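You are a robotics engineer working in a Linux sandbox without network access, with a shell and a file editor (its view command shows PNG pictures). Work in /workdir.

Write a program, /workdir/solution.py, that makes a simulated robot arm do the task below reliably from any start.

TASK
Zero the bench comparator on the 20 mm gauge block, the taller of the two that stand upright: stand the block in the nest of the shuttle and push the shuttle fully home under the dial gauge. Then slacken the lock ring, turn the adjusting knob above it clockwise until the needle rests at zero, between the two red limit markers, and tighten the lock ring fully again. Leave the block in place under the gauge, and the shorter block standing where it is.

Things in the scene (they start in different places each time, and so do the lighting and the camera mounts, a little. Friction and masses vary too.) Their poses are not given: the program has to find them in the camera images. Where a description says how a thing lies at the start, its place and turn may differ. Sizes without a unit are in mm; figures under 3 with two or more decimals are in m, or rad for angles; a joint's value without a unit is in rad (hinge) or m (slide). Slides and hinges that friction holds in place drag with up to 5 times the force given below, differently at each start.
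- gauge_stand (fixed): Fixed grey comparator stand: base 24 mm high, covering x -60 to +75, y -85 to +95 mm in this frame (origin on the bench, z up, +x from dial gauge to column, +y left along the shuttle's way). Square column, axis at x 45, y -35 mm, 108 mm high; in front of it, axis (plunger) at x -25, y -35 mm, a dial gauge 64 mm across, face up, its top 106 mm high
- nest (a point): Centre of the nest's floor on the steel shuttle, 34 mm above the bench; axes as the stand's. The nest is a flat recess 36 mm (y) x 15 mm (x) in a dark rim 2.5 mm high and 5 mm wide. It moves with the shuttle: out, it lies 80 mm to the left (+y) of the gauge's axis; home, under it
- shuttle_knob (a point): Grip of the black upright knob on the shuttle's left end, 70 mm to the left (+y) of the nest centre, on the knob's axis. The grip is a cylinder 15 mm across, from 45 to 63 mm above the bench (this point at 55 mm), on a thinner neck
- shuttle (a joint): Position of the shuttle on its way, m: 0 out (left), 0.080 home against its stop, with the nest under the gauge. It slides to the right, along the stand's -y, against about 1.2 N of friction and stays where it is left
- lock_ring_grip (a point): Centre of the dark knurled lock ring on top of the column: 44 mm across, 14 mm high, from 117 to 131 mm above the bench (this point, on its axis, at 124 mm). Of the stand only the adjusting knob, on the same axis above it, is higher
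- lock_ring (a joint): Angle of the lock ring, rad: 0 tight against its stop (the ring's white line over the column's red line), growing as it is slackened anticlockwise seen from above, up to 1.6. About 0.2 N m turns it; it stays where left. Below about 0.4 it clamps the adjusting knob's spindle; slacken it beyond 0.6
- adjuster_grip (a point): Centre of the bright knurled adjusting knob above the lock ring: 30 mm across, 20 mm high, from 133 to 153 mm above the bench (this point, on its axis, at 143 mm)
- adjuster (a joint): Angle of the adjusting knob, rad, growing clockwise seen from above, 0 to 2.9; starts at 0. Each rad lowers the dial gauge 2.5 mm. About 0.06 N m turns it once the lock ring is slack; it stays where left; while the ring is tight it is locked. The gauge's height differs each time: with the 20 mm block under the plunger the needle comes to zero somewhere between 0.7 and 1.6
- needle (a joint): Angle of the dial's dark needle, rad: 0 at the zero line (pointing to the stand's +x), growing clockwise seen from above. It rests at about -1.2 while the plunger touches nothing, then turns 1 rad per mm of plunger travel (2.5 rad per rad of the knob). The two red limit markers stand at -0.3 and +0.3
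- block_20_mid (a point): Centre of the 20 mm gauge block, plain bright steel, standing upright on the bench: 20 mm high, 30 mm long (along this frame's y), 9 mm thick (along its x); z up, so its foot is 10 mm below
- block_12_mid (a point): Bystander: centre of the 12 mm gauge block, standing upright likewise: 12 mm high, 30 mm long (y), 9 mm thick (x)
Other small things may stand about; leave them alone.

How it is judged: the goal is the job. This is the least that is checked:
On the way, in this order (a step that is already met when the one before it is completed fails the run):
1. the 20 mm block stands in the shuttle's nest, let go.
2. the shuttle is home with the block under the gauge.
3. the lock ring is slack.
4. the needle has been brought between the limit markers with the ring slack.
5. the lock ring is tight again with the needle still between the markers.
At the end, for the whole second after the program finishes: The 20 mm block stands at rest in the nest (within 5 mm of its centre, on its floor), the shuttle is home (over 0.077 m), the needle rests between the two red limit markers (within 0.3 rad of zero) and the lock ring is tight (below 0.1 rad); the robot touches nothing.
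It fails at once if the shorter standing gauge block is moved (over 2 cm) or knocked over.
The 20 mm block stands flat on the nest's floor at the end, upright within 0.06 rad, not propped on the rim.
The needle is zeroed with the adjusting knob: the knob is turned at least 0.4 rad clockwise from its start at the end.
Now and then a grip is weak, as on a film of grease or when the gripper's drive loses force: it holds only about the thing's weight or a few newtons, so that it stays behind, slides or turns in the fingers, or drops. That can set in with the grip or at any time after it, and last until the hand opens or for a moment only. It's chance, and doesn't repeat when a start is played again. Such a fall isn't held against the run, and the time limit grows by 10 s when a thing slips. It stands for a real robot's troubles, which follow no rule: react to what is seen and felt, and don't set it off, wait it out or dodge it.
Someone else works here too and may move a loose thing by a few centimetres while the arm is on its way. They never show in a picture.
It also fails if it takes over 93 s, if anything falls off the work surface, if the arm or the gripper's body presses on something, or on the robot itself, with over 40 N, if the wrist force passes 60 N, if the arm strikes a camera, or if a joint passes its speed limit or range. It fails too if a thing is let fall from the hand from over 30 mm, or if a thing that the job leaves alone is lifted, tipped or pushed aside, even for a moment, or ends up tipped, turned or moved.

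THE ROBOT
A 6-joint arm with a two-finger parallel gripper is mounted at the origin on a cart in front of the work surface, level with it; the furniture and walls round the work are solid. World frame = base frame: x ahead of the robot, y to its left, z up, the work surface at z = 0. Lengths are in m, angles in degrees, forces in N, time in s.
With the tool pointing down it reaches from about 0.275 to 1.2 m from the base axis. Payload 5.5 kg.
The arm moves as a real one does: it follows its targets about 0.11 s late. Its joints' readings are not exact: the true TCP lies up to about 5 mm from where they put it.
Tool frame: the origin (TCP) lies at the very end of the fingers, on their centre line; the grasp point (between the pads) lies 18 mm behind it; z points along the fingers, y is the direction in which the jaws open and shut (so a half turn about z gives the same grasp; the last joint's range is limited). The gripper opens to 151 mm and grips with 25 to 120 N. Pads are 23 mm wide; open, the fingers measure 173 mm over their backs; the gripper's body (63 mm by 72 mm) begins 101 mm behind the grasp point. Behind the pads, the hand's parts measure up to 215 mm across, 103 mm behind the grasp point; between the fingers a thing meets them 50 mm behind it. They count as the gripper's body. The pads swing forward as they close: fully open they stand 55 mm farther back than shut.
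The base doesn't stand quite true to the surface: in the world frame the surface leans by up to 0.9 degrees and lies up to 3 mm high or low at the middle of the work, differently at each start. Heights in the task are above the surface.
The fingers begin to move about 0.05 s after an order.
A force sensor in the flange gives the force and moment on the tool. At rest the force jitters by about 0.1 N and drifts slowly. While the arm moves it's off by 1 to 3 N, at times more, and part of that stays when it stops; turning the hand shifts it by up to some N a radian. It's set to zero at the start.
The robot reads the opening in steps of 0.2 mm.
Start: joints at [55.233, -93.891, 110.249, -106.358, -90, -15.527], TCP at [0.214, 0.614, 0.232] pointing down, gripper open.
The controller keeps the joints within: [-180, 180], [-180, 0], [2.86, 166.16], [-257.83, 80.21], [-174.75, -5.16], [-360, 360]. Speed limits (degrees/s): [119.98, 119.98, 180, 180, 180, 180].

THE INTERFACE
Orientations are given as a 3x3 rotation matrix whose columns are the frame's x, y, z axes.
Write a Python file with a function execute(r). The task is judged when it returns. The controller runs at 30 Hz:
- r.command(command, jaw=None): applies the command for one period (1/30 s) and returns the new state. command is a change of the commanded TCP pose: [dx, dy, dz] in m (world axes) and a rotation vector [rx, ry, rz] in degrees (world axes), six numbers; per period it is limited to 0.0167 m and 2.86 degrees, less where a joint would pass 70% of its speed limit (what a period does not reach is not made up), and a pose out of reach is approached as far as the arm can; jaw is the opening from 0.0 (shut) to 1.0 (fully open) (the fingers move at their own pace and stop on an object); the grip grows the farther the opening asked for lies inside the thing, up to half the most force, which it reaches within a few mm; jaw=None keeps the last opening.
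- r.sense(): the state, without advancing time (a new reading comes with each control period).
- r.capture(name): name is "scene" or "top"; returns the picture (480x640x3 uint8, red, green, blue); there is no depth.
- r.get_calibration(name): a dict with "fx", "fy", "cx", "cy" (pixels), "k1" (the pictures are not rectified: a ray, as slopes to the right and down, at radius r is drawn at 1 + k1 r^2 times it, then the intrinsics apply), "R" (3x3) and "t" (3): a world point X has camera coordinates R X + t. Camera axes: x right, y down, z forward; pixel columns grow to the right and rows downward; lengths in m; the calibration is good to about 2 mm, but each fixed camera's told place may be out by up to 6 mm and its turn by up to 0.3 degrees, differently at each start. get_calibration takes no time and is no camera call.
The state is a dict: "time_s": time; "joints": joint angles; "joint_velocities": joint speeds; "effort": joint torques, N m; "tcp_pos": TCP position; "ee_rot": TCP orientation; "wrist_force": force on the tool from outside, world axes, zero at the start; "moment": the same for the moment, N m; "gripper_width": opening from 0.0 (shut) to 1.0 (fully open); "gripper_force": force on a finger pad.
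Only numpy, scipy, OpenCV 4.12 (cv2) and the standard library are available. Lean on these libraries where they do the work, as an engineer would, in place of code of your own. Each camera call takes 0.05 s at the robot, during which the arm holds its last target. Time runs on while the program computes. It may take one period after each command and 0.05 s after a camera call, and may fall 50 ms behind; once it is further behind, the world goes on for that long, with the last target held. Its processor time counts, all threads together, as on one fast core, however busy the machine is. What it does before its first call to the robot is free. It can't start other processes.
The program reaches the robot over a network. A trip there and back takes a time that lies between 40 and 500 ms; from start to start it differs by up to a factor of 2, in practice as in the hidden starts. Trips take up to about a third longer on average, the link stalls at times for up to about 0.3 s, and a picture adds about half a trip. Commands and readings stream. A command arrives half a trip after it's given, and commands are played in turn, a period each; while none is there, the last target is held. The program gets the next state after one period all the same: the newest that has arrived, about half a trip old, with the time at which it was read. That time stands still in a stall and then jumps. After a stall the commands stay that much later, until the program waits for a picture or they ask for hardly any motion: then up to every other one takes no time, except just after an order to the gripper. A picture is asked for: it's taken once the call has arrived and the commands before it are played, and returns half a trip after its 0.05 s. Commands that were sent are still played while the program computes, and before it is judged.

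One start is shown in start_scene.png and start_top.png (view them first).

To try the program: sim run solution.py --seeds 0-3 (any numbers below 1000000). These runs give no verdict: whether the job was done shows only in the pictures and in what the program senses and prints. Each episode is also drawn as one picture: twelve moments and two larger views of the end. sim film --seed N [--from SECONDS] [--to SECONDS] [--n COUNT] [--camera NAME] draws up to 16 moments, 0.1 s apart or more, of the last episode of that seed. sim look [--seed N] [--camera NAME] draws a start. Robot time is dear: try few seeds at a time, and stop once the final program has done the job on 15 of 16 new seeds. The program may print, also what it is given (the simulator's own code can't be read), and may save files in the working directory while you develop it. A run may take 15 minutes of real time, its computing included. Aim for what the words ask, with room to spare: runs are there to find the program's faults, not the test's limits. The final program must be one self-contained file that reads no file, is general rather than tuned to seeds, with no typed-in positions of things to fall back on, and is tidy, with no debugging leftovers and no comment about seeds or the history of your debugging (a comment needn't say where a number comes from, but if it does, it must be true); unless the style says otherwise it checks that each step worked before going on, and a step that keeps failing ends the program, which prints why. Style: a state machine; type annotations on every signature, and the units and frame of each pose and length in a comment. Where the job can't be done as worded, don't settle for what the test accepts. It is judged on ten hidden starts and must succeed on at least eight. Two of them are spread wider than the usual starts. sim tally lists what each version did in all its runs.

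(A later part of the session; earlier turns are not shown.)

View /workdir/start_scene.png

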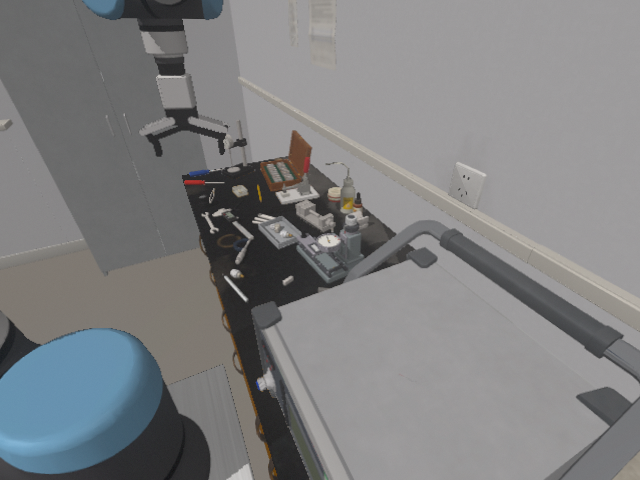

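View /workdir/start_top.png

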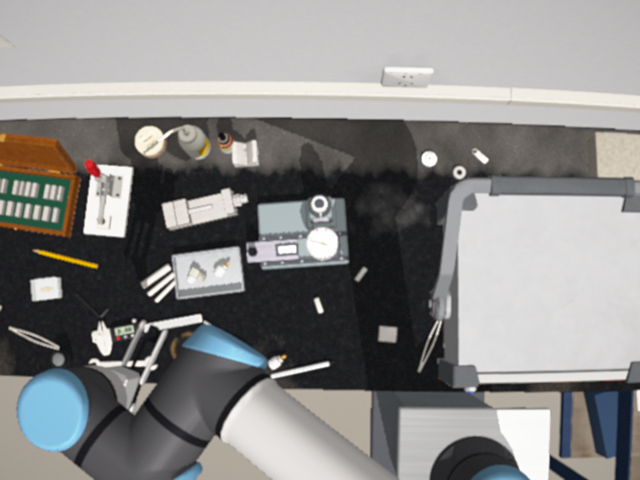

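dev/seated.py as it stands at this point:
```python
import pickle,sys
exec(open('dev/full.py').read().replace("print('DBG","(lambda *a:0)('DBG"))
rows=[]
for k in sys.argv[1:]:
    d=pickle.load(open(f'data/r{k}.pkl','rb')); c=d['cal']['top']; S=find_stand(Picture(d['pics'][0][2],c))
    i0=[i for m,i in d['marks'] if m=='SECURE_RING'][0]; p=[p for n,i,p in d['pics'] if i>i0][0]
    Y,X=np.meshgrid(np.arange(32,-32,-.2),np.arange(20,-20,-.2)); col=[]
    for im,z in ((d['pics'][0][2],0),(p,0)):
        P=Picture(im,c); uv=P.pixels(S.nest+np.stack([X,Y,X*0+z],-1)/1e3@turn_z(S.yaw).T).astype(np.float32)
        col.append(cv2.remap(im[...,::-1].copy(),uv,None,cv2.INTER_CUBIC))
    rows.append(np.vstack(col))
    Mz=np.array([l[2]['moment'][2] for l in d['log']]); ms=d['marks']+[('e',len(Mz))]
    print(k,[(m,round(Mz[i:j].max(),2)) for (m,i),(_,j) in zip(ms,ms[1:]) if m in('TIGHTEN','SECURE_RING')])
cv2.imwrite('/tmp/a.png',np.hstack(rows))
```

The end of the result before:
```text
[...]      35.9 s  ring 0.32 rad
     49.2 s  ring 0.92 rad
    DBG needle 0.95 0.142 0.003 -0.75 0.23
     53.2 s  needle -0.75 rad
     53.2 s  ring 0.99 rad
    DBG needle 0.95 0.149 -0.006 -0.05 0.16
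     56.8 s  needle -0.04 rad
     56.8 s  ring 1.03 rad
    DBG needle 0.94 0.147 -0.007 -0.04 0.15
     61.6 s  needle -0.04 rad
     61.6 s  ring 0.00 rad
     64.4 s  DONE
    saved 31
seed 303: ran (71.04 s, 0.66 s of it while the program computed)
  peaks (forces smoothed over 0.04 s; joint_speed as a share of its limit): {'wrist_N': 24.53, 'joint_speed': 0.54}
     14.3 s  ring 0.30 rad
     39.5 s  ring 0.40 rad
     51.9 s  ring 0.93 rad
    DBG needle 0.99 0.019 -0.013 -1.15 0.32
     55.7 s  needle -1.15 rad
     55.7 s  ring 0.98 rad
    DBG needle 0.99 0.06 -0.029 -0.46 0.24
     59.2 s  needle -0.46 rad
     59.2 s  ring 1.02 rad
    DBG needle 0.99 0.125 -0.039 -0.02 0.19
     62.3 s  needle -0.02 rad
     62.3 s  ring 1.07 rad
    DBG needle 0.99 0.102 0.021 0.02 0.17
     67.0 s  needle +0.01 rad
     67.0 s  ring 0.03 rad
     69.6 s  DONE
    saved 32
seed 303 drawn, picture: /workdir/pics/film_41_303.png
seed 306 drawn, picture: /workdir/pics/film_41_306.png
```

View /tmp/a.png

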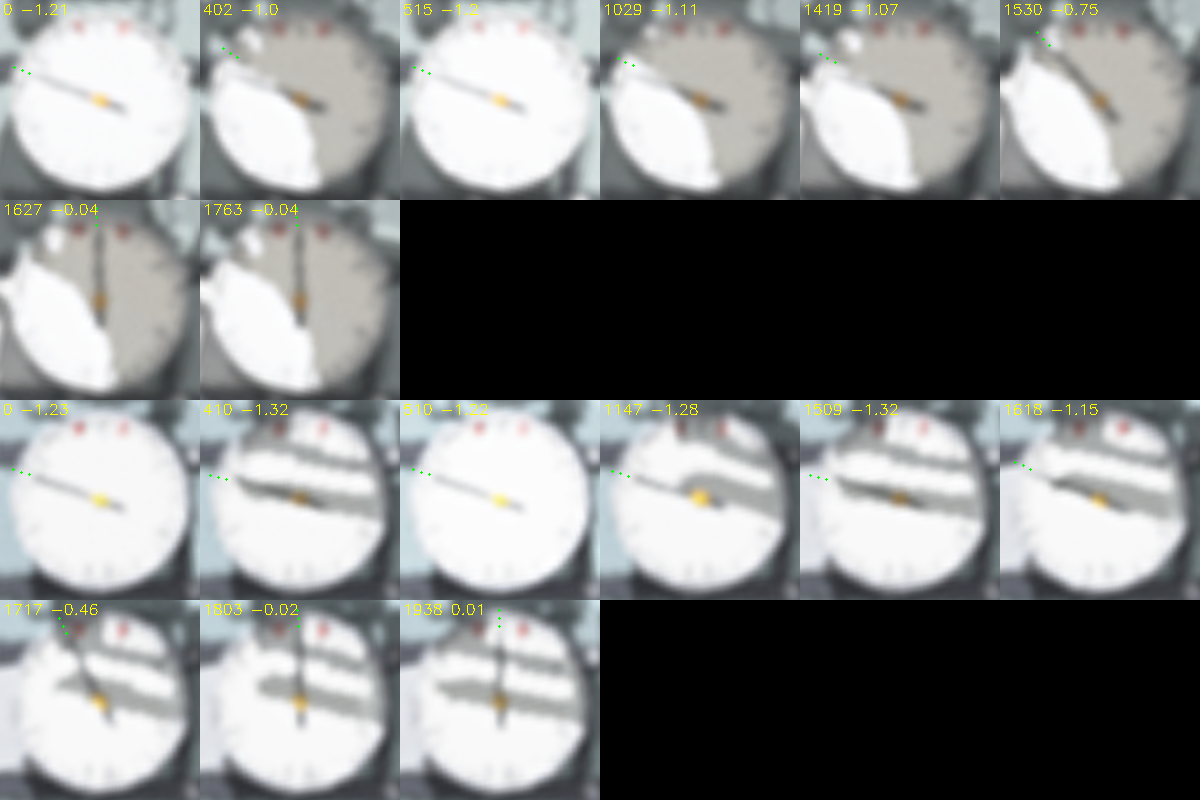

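```bash
cd /workdir; md5sum solution.py; cat > dev/brief.sh <<'EOF'
sim run solution.py --seeds $1 2>&1 | tee -a /workdir/dev/final.log | awk '/^seed|peaks/{print "\n"$0; next} /printed/{next} {sub(/^ +/,""); gsub(/ s  /," "); printf "%s | ",$0}'
EOF
sh dev/brief.sh 401-404
```

```text
9fb75a513472780eb1101e48a19d5d0b  solution.py

seed 401: ran (66.27 s, 0.53 s of it while the program computed)

  peaks (forces smoothed over 0.04 s; joint_speed as a share of its limit): {'wrist_N': 21.22, 'joint_speed': 0.52}; upsets: ['block_20 was moved 19 mm at 1.8 s']
0.0 SURVEY | 0.0 TOUCH_BENCH | 7.3 TOUCH_KNOB | 13.2 SECURE_RING | 14.2 ring 0.27 rad | 17.0 LOOK_AT_BLOCKS | 17.9 TEST_BLOCK | 21.9 TEST_BLOCK | 25.4 PICK | 26.1 CARRY | 27.9 SEAT | 32.4 SECURE_RING | 34.0 ring 0.30 rad | 36.9 PUSH_HOME | 41.7 SLACKEN | 46.7 ring 0.95 rad | 46.7 ADJUST | 50.7 needle -1.21 rad | 50.7 ring 0.98 rad | 50.7 ADJUST | 54.1 needle -0.64 rad | 54.1 ring 1.00 rad | 54.1 ADJUST | 57.4 needle -0.02 rad | 57.4 ring 1.04 rad | 57.4 TIGHTEN | 61.3 INSPECT | 62.1 needle -0.02 rad | 62.1 ring 0.04 rad | 62.1 TIGHTEN | 64.8 DONE | 
seed 402: ran (59.54 s, 0.62 s of it while the program computed)

  peaks (forces smoothed over 0.04 s; joint_speed as a share of its limit): {'wrist_N': 18.06, 'joint_speed': 0.52}; upsets: ['block_20 was moved 20 mm at 1.3 s']
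0.0 SURVEY | 0.0 TOUCH_BENCH | 5.6 TOUCH_KNOB | 11.2 SECURE_RING | 12.2 ring 0.29 rad | 14.9 LOOK_AT_BLOCKS | 15.7 TEST_BLOCK | 19.6 PICK | 20.3 CARRY | 21.9 SEAT | 25.7 SECURE_RING | 27.6 ring 0.28 rad | 30.3 PUSH_HOME | 36.6 SLACKEN | 40.6 ring 0.94 rad | 40.6 ADJUST | 44.4 needle -1.21 rad | 44.4 ring 1.01 rad | 44.4 ADJUST | 47.8 needle -0.72 rad | 47.8 ring 1.06 rad | 47.8 ADJUST | 51.0 needle -0.06 rad | 51.0 ring 1.10 rad | 51.0 TIGHTEN | 54.8 INSPECT | 55.6 needle -0.05 rad | 55.6 ring 0.06 rad | 55.6 TIGHTEN | 58.1 DONE | 
seed 403: ran (64.38 s, 0.82 s of it while the program computed)

  peaks (forces smoothed over 0.04 s; joint_speed as a share of its limit): {'wrist_N': 22.99, 'joint_speed': 0.6}; upsets: ['block_20 was moved 28 mm at 1.6 s']
0.0 SURVEY | 0.0 TOUCH_BENCH | 6.2 TOUCH_KNOB | 12.6 SECURE_RING | 13.5 ring 0.26 rad | 16.4 LOOK_AT_BLOCKS | 17.3 TEST_BLOCK | 21.5 LOOK_AT_BLOCKS | 23.1 TEST_BLOCK | 27.1 PICK | 27.8 CARRY | 29.6 SEAT | 34.2 SECURE_RING | 36.1 ring 0.37 rad | 39.1 PUSH_HOME | 44.0 SLACKEN | 48.3 ring 0.89 rad | 48.3 ADJUST | 52.1 needle -0.85 rad | 52.1 ring 0.97 rad | 52.1 ADJUST | 55.8 needle -0.03 rad | 55.8 ring 1.01 rad | 55.8 TIGHTEN | 59.6 INSPECT | 60.4 needle -0.03 rad | 60.4 ring 0.03 rad | 60.4 TIGHTEN | 63.0 DONE | 
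seed 404: ran (65.28 s, 0.53 s of it while the program computed)

  peaks (forces smoothed over 0.04 s; joint_speed as a share of its limit): {'wrist_N': 19.51, 'joint_speed': 0.52}; upsets: ['block_20 was moved 27 mm at 1.8 s']
0.0 SURVEY | 0.0 TOUCH_BENCH | 7.4 TOUCH_KNOB | 13.7 SECURE_RING | 14.6 ring 0.29 rad | 17.5 LOOK_AT_BLOCKS | 18.4 TEST_BLOCK | 22.3 TEST_BLOCK | 25.8 PICK | 26.5 CARRY | 28.4 SEAT | 32.5 SECURE_RING | 34.3 ring 0.31 rad | 37.3 PUSH_HOME | 42.2 SLACKEN | 46.2 ring 0.93 rad | 46.2 ADJUST | 50.0 needle -1.14 rad | 50.0 ring 0.98 rad | 50.0 ADJUST | 53.6 needle -0.44 rad | 53.6 ring 1.03 rad | 53.6 ADJUST | 56.6 needle -0.01 rad | 56.6 ring 1.07 rad | 56.6 TIGHTEN | 60.4 INSPECT | 61.3 needle -0.01 rad | 61.3 ring 0.03 rad | 61.3 TIGHTEN | 63.8 DONE | 
seed 401 drawn, picture: /workdir/pics/film_45_401.png

seed 402 drawn, picture: /workdir/pics/film_45_402.png

seed 403 drawn, picture: /workdir/pics/film_45_403.png

seed 404 drawn, picture: /workdir/pics/film_45_404.png
4 run |
```

```bash
cd /workdir; sh dev/brief.sh 405-410
```

```text

seed 405: ran (71.18 s, 1.13 s of it while the program computed)

  peaks (forces smoothed over 0.04 s; joint_speed as a share of its limit): {'wrist_N': 21.68, 'joint_speed': 0.51}
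0.0 SURVEY | 0.0 TOUCH_BENCH | 7.0 TOUCH_KNOB | 12.6 SECURE_RING | 13.5 ring 0.29 rad | 16.3 LOOK_AT_BLOCKS | 17.2 TEST_BLOCK | 21.0 LOOK_AT_BLOCKS | 22.2 TEST_BLOCK | 26.3 PICK | 27.0 MOVE_OUT | 30.2 FIND_AGAIN | 34.8 PICK | 35.5 CARRY | 37.3 SEAT | 41.3 SECURE_RING | 43.3 ring 0.45 rad | 46.3 PUSH_HOME | 51.3 SLACKEN | 55.4 ring 0.92 rad | 55.4 ADJUST | 59.1 needle -0.96 rad | 59.1 ring 0.98 rad | 59.1 ADJUST | 62.6 needle -0.07 rad | 62.6 ring 1.05 rad | 62.6 TIGHTEN | 66.4 INSPECT | 67.2 needle -0.07 rad | 67.2 ring 0.04 rad | 67.2 TIGHTEN | 69.7 DONE | 
seed 406: ran (66.16 s, 0.86 s of it while the program computed)

  peaks (forces smoothed over 0.04 s; joint_speed as a share of its limit): {'wrist_N': 21.75, 'joint_speed': 0.6}
0.0 SURVEY | 0.0 TOUCH_BENCH | 5.9 TOUCH_KNOB | 12.2 SECURE_RING | 13.1 ring 0.28 rad | 16.1 LOOK_AT_BLOCKS | 16.8 TEST_BLOCK | 20.9 LOOK_AT_BLOCKS | 22.5 TEST_BLOCK | 26.9 PICK | 27.6 CARRY | 29.1 SEAT | 33.5 SECURE_RING | 35.2 ring 0.34 rad | 38.2 PUSH_HOME | 43.0 SLACKEN | 47.2 ring 0.93 rad | 47.2 ADJUST | 51.0 needle -1.07 rad | 51.0 ring 0.99 rad | 51.0 ADJUST | 54.6 needle -0.11 rad | 54.6 ring 1.05 rad | 54.6 ADJUST | 57.4 needle -0.01 rad | 57.4 ring 1.06 rad | 57.4 TIGHTEN | 61.3 INSPECT | 62.1 needle -0.01 rad | 62.1 ring 0.04 rad | 62.1 TIGHTEN | 64.7 DONE | 
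seed 407: ran (67.58 s, 0.59 s of it while the program computed)

  peaks (forces smoothed over 0.04 s; joint_speed as a share of its limit): {'wrist_N': 21.95, 'joint_speed': 0.51}
0.0 SURVEY | 0.0 TOUCH_BENCH | 7.9 TOUCH_KNOB | 14.6 SECURE_RING | 15.5 ring 0.31 rad | 18.4 LOOK_AT_BLOCKS | 19.3 TEST_BLOCK | 23.8 TEST_BLOCK | 28.2 PICK | 29.0 CARRY | 30.3 SEAT | 34.6 SECURE_RING | 36.4 ring 0.33 rad | 39.3 PUSH_HOME | 44.3 SLACKEN | 48.4 ring 0.93 rad | 48.4 ADJUST | 52.3 needle -0.95 rad | 52.3 ring 1.00 rad | 52.3 ADJUST | 55.8 needle -0.17 rad | 55.8 ring 1.04 rad | 55.8 ADJUST | 58.7 needle +0.07 rad | 58.7 ring 1.09 rad | 58.7 TIGHTEN | 62.6 INSPECT | 63.5 needle +0.05 rad | 63.5 ring 0.04 rad | 63.5 TIGHTEN | 66.1 DONE | 
seed 408: ran (75.79 s, 0.52 s of it while the program computed)

  peaks (forces smoothed over 0.04 s; joint_speed as a share of its limit): {'wrist_N': 25.07, 'joint_speed': 0.59}; upsets: ['block_20 was moved 26 mm at 1.6 s']
0.0 SURVEY | 0.0 TOUCH_BENCH | 8.3 TOUCH_KNOB | 14.5 SECURE_RING | 15.5 ring 0.31 rad | 18.4 LOOK_AT_BLOCKS | 19.3 TEST_BLOCK | 23.5 TEST_BLOCK | 23.5 TOUCH_BENCH | 29.9 TEST_BLOCK | 34.3 PICK | 35.1 CARRY | 37.4 SEAT | 41.6 SECURE_RING | 43.2 ring 0.44 rad | 46.3 PUSH_HOME | 50.8 SLACKEN | 55.8 the ring's line is hidden | 55.8 ADJUST | 59.8 needle -1.23 rad | 59.8 the ring's line is hidden | 59.8 ADJUST | 63.4 needle -0.74 rad | 63.4 the ring's line is hidden | 63.4 ADJUST | 66.9 needle -0.03 rad | 66.9 the ring's line is hidden | 66.9 TIGHTEN | 70.8 INSPECT | 71.7 needle -0.03 rad | 71.7 ring 0.05 rad | 71.7 TIGHTEN | 74.3 DONE | 
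seed 409: ran (62.83 s, 0.63 s of it while the program computed)

  peaks (forces smoothed over 0.04 s; joint_speed as a share of its limit): {'wrist_N': 19.72, 'joint_speed': 0.52}
0.0 SURVEY | 0.0 TOUCH_BENCH | 7.6 TOUCH_KNOB | 14.0 SECURE_RING | 14.9 ring 0.31 rad | 17.8 LOOK_AT_BLOCKS | 18.6 TEST_BLOCK | 22.8 PICK | 23.5 CARRY | 25.1 SEAT | 29.5 SECURE_RING | 31.1 ring 0.28 rad | 34.0 PUSH_HOME | 39.0 SLACKEN | 43.1 ring 0.93 rad | 43.1 ADJUST | 47.0 needle -1.21 rad | 47.0 ring 0.97 rad | 47.0 ADJUST | 50.6 needle -0.59 rad | 50.6 ring 1.04 rad | 50.6 ADJUST | 53.9 needle -0.03 rad | 53.9 ring 1.07 rad | 53.9 TIGHTEN | 57.9 INSPECT | 58.8 needle -0.03 rad | 58.8 ring 0.05 rad | 58.8 TIGHTEN | 61.4 DONE | 
seed 410: ran (61.97 s, 0.57 s of it while the program computed)

  peaks (forces smoothed over 0.04 s; joint_speed as a share of its limit): {'wrist_N': 17.63, 'joint_speed': 0.51}
0.0 SURVEY | 0.0 TOUCH_BENCH | 6.0 TOUCH_KNOB | 12.1 SECURE_RING | 13.0 ring 0.26 rad | 15.9 LOOK_AT_BLOCKS | 16.7 TEST_BLOCK | 20.9 PICK | 21.6 CARRY | 23.7 SEAT | 28.2 SECURE_RING | 29.9 ring 0.26 rad | 32.9 PUSH_HOME | 38.1 SLACKEN | 42.2 ring 0.92 rad | 42.2 ADJUST | 46.1 needle -1.18 rad | 46.1 ring 0.97 rad | 46.1 ADJUST | 49.7 needle -0.50 rad | 49.7 ring 1.03 rad | 49.7 ADJUST | 52.9 needle -0.02 rad | 52.9 ring 1.07 rad | 52.9 TIGHTEN | 57.0 INSPECT | 57.8 needle -0.01 rad | 57.8 ring 0.01 rad | 57.8 TIGHTEN | 60.5 DONE | 
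seed 405 drawn, picture: /workdir/pics/film_51_405.png

seed 406 drawn, picture: /workdir/pics/film_51_406.png

seed 407 drawn, picture: /workdir/pics/film_51_407.png

seed 408 drawn, picture: /workdir/pics/film_51_408.png

seed 409 drawn, picture: /workdir/pics/film_51_409.png

seed 410 drawn, picture: /workdir/pics/film_51_410.png
6 run |
```

```bash
cd /workdir; sh dev/brief.sh 411-416
```

```text

seed 411: ran (59.38 s, 0.54 s of it while the program computed)

  peaks (forces smoothed over 0.04 s; joint_speed as a share of its limit): {'wrist_N': 17.44, 'joint_speed': 0.52}; upsets: ['block_20 was moved 29 mm at 1.8 s']
0.0 SURVEY | 0.0 TOUCH_BENCH | 6.8 TOUCH_KNOB | 12.1 SECURE_RING | 13.0 ring 0.30 rad | 15.9 LOOK_AT_BLOCKS | 16.7 TEST_BLOCK | 20.6 PICK | 21.3 CARRY | 23.1 SEAT | 27.0 SECURE_RING | 28.6 ring 0.28 rad | 31.4 PUSH_HOME | 36.6 SLACKEN | 40.5 ring 0.96 rad | 40.5 ADJUST | 44.6 needle -1.12 rad | 44.6 ring 1.01 rad | 44.6 ADJUST | 48.2 needle -0.14 rad | 48.2 ring 1.06 rad | 48.2 ADJUST | 50.9 needle +0.02 rad | 50.9 ring 1.10 rad | 50.9 TIGHTEN | 54.7 INSPECT | 55.5 needle +0.03 rad | 55.5 ring 0.05 rad | 55.5 TIGHTEN | 58.0 DONE | 
seed 412: ran (58.18 s, 0.52 s of it while the program computed)

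  peaks (forces smoothed over 0.04 s; joint_speed as a share of its limit): {'wrist_N': 21.96, 'joint_speed': 0.57}
0.0 SURVEY | 0.0 TOUCH_BENCH | 7.0 TOUCH_KNOB | 13.2 SECURE_RING | 14.3 ring 0.28 rad | 17.4 LOOK_AT_BLOCKS | 18.4 TEST_BLOCK | 22.1 PICK | 22.8 CARRY | 24.3 SEAT | 28.6 SECURE_RING | 30.2 ring 0.25 rad | 33.1 PUSH_HOME | 37.7 SLACKEN | 41.9 ring 0.91 rad | 41.9 ADJUST | 45.7 needle -0.89 rad | 45.7 ring 0.96 rad | 45.7 ADJUST | 49.2 needle -0.08 rad | 49.2 ring 0.99 rad | 49.2 TIGHTEN | 53.1 INSPECT | 54.1 needle -0.07 rad | 54.1 ring 0.03 rad | 54.1 TIGHTEN | 56.8 DONE | 
seed 413: ran (63.59 s, 0.62 s of it while the program computed)

  peaks (forces smoothed over 0.04 s; joint_speed as a share of its limit): {'wrist_N': 22.27, 'joint_speed': 0.59}; upsets: ['block_20 was moved 29 mm at 1.7 s']
0.0 SURVEY | 0.0 TOUCH_BENCH | 6.4 TOUCH_KNOB | 12.5 SECURE_RING | 13.4 ring 0.27 rad | 16.4 LOOK_AT_BLOCKS | 17.2 TEST_BLOCK | 21.7 TEST_BLOCK | 26.2 PICK | 26.9 CARRY | 28.4 SEAT | 33.1 SECURE_RING | 34.7 ring 0.34 rad | 37.8 PUSH_HOME | 42.8 SLACKEN | 46.9 ring 0.91 rad | 46.9 ADJUST | 50.9 needle -0.98 rad | 50.9 ring 0.98 rad | 50.9 ADJUST | 54.6 needle -0.10 rad | 54.6 ring 1.03 rad | 54.6 TIGHTEN | 58.6 INSPECT | 59.4 needle -0.10 rad | 59.4 ring 0.02 rad | 59.4 TIGHTEN | 62.1 DONE | 
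seed 414: ran (66.48 s, 0.67 s of it while the program computed)

  peaks (forces smoothed over 0.04 s; joint_speed as a share of its limit): {'wrist_N': 18.9, 'joint_speed': 0.52}
0.0 SURVEY | 0.0 TOUCH_BENCH | 6.8 TOUCH_KNOB | 14.8 SECURE_RING | 15.7 ring 0.30 rad | 18.8 LOOK_AT_BLOCKS | 19.7 TEST_BLOCK | 24.1 LOOK_AT_BLOCKS | 25.4 TEST_BLOCK | 29.9 PICK | 30.7 CARRY | 32.5 SEAT | 36.5 SECURE_RING | 38.2 ring 0.34 rad | 41.2 PUSH_HOME | 46.3 SLACKEN | 50.4 ring 0.88 rad | 50.4 ADJUST | 54.3 needle -0.82 rad | 54.3 the ring's line is hidden | 54.3 ADJUST | 57.8 needle -0.04 rad | 57.8 the ring's line is hidden | 57.8 TIGHTEN | 61.6 INSPECT | 62.4 needle -0.04 rad | 62.4 ring 0.02 rad | 62.4 TIGHTEN | 65.0 DONE | 
seed 415: ran (78.11 s, 0.98 s of it while the program computed)

  peaks (forces smoothed over 0.04 s; joint_speed as a share of its limit): {'wrist_N': 25.32, 'joint_speed': 0.59}
0.0 SURVEY | 0.0 TOUCH_BENCH | 7.8 TOUCH_KNOB | 15.0 SECURE_RING | 15.9 ring 0.33 rad | 18.9 LOOK_AT_BLOCKS | 19.9 TEST_BLOCK | 24.3 LOOK_AT_BLOCKS | 26.1 TEST_BLOCK | 30.4 PICK | 31.2 MOVE_OUT | 34.8 FIND_AGAIN | 41.2 PICK | 42.0 CARRY | 43.4 SEAT | 46.8 SECURE_RING | 48.6 ring 0.50 rad | 51.9 PUSH_HOME | 57.4 SLACKEN | 61.5 the ring's line is hidden | 61.5 ADJUST | 65.5 needle -0.87 rad | 65.5 the ring's line is hidden | 65.5 ADJUST | 69.1 needle -0.08 rad | 69.1 the ring's line is hidden | 69.1 TIGHTEN | 73.0 INSPECT | 73.8 needle -0.08 rad | 73.8 ring 0.02 rad | 73.8 TIGHTEN | 76.6 DONE | 
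seed 416: ran (63.55 s, 0.57 s of it while the program computed)

  peaks (forces smoothed over 0.04 s; joint_speed as a share of its limit): {'wrist_N': 22.65, 'joint_speed': 0.53}
0.0 SURVEY | 0.0 TOUCH_BENCH | 5.8 TOUCH_KNOB | 11.7 SECURE_RING | 12.6 ring 0.24 rad | 15.3 LOOK_AT_BLOCKS | 16.2 TEST_BLOCK | 19.9 TEST_BLOCK | 23.1 PICK | 23.7 CARRY | 25.6 SEAT | 30.2 SECURE_RING | 31.9 ring 0.30 rad | 34.7 PUSH_HOME | 39.5 SLACKEN | 43.5 ring 0.91 rad | 43.5 ADJUST | 47.2 needle -1.19 rad | 47.2 ring 0.96 rad | 47.2 ADJUST | 50.6 needle -0.54 rad | 50.6 ring 1.02 rad | 50.6 ADJUST | 54.4 needle +0.05 rad | 54.4 ring 1.06 rad | 54.4 TIGHTEN | 58.1 INSPECT | 59.6 needle +0.06 rad | 59.6 ring 0.05 rad | 59.6 TIGHTEN | 62.1 DONE | 
seed 411 drawn, picture: /workdir/pics/film_57_411.png

seed 412 drawn, picture: /workdir/pics/film_57_412.png

seed 413 drawn, picture: /workdir/pics/film_57_413.png

seed 414 drawn, picture: /workdir/pics/film_57_414.png

seed 415 drawn, picture: /workdir/pics/film_57_415.png

seed 416 drawn, picture: /workdir/pics/film_57_416.png
6 run |
```

```bash
cd /workdir; sim tally | tail -4 | cut -c1-250; md5sum solution.py; python3 - <<'EOF'
import cv2,glob,numpy as np
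T=[]
for s in range(401,417):
    im=cv2.imread(glob.glob(f'pics/film_*_{s}.png')[0])[675:,:600]
    t=cv2.resize(im[100:340,200:420],None,fx=1.5,fy=1.3,interpolation=cv2.INTER_CUBIC); cv2.putText(t,str(s),(3,18),0,.6,(0,255,255),2); T.append(t)
cv2.imwrite('/tmp/a.png',np.vstack([np.hstack(T[i:i+4]) for i in range(0,16,4)]))
EOF
grep -c DBG solution.py; sed -n 1,16p solution.py; grep -n -A22 "^def read_needle" solution.py
```

View /tmp/a.png

```text
version 14, solution.py: 8 runs, on seeds 301-308; peak wrist force 38 N, highest fall 5 mm, largest shift of a thing to be left alone 0 mm
version 15, dev/x.py: 2 runs, on seeds 303,306; peak wrist force 26 N, highest fall 0 mm, largest shift of a thing to be left alone 0 mm
version 16, dev/x.py: 2 runs, on seeds 303,306; peak wrist force 24 N, highest fall 0 mm, largest shift of a thing to be left alone 0 mm
version 17, solution.py as it stands: 16 runs, on seeds 401-416; peak wrist force 25 N, highest fall 0 mm, largest shift of a thing to be left alone 0 mm
9fb75a513472780eb1101e48a19d5d0b  solution.py
0
"""Zeroes the bench comparator on the 20 mm gauge block.

The top camera finds the stand and the blocks and reads the needle and the lock ring. Touch does the rest: the
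bench gives the height, the adjusting knob ties the camera to the arm, and a pinch tells the two blocks apart.

The lock ring creeps open when left alone (about 0.03 rad/s from tight). It is therefore nipped up whenever the
hand comes by before the shuttle is home, and tightening it is the very last thing done.

Units are m, rad, s, N and N m throughout. Frames:
  world   the robot's base frame, as its joint readings have it;
  camera  the world frame as the top camera's calibration has it, z counted from the bench;
  stand   the stand's own frame (+x from dial to column, +y to the left, z up from the bench).
A hand pose is seven numbers: TCP x, y, z (m, world), lean as a rotation vector about world x and y (rad), heading
of the jaw axis (rad, world) and the jaws' opening (m).
"""
from __future__ import annotations
257:def read_needle(picture: Picture, stand: Stand) -> tuple[float, bool] | None:
258-    """The needle's angle (rad, clockwise from the zero line) and whether that is exact; None if it can't be read.
259-
260-    A shadow's edge that runs along the needle puts the reading out by up to 0.2 rad.
261-    """
262-    hub, hub_score = find_hub(picture, stand.dial)
263-    angles = np.arange(-1.55, 1.4, 0.01)
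264-    radii = np.r_[-8:-3, 5:22] * 0.001  # m from the hub, along the needle's tail and its pointer
265-    way = np.c_[np.cos(stand.yaw - angles), np.sin(stand.yaw - angles), 0 * angles]
266-    line = hub + radii[:, None, None] * way
267-    beside = np.array([picture.read(line + aside * np.cross(UP, way)) for aside in (-0.0025, 0.0025, -0.005, 0.005)])
268-    darkness = np.mean(1 - picture.read(line) / (beside[:2].min(0) + 0.01), axis=0)
269-    best = darkness.argmax()
270-    rival = darkness[np.abs(angles - angles[best]) > 0.35].max()
271-    unevenness = np.mean(np.ptp(beside[..., best], axis=0) / (beside[..., best].max(0) + 0.01))
272-    if hub_score < 0.5 or darkness[best] < max(0.012, 2 * rival) or unevenness > 0.45:
273-        return None
274-    weight = np.clip(darkness - 0.5 * darkness[best], 0, None)
275-    return float(angles @ weight / weight.sum()), bool(unevenness < 0.2)
276-
277-
278-def read_ring(picture: Picture, stand: Stand) -> float | None:
279-    """The lock ring's angle (rad, anticlockwise from tight) by its white line, or None if it can't be read."""
```

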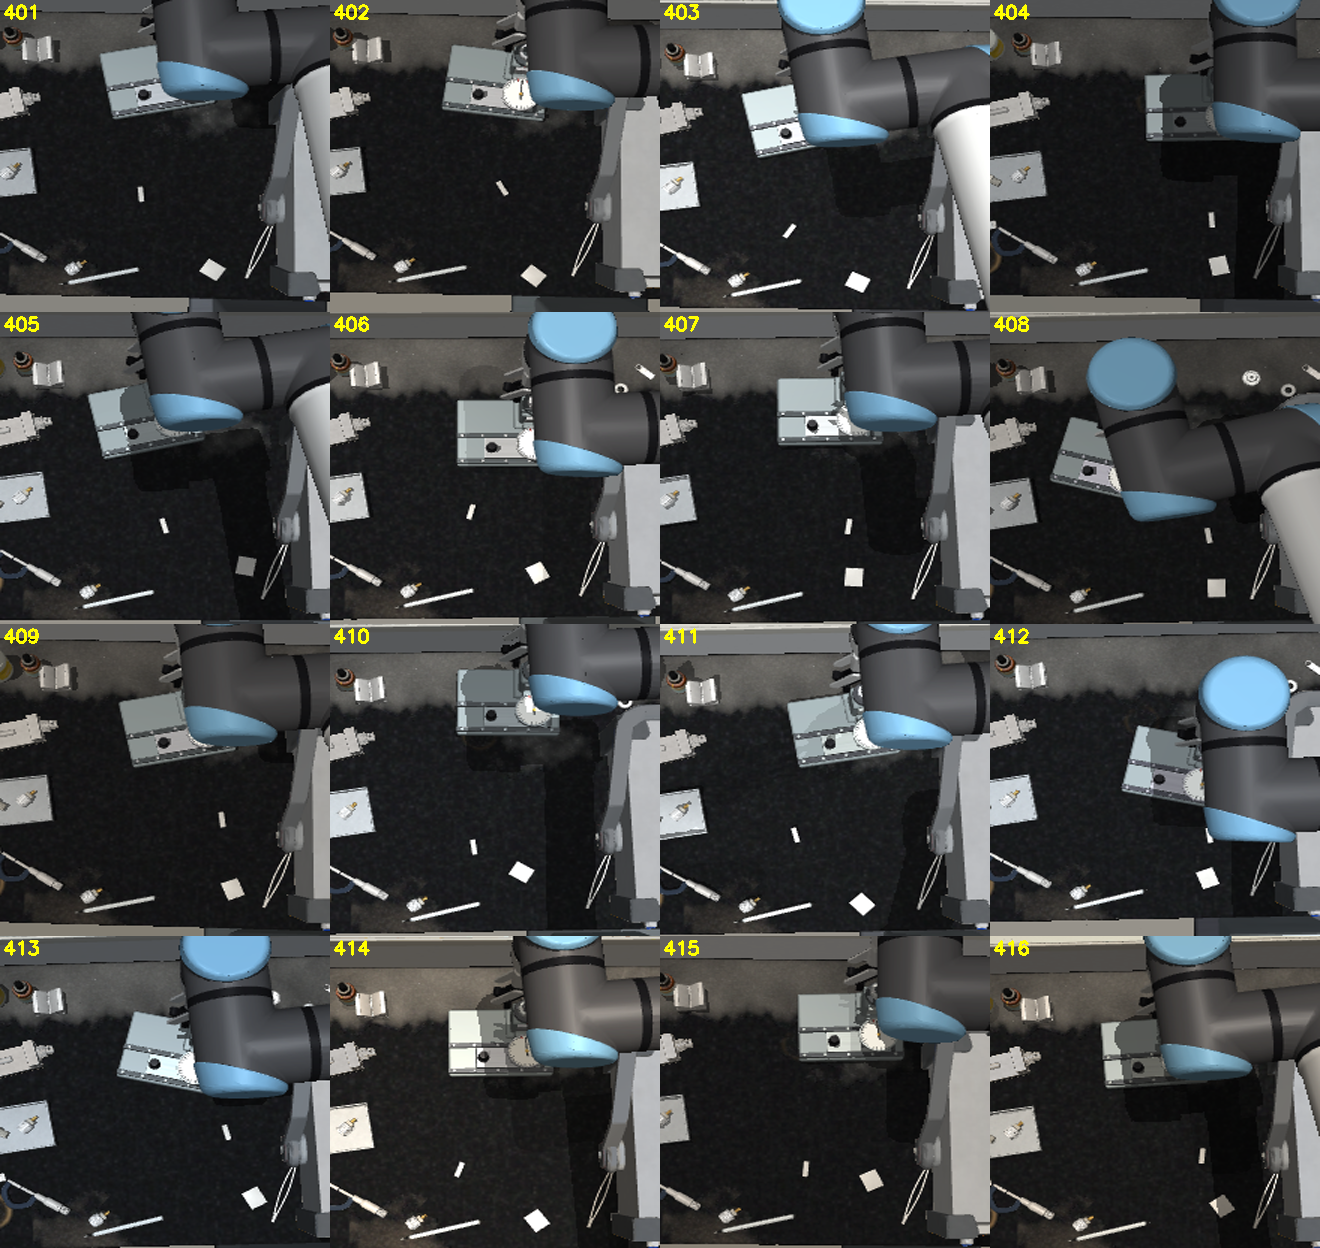

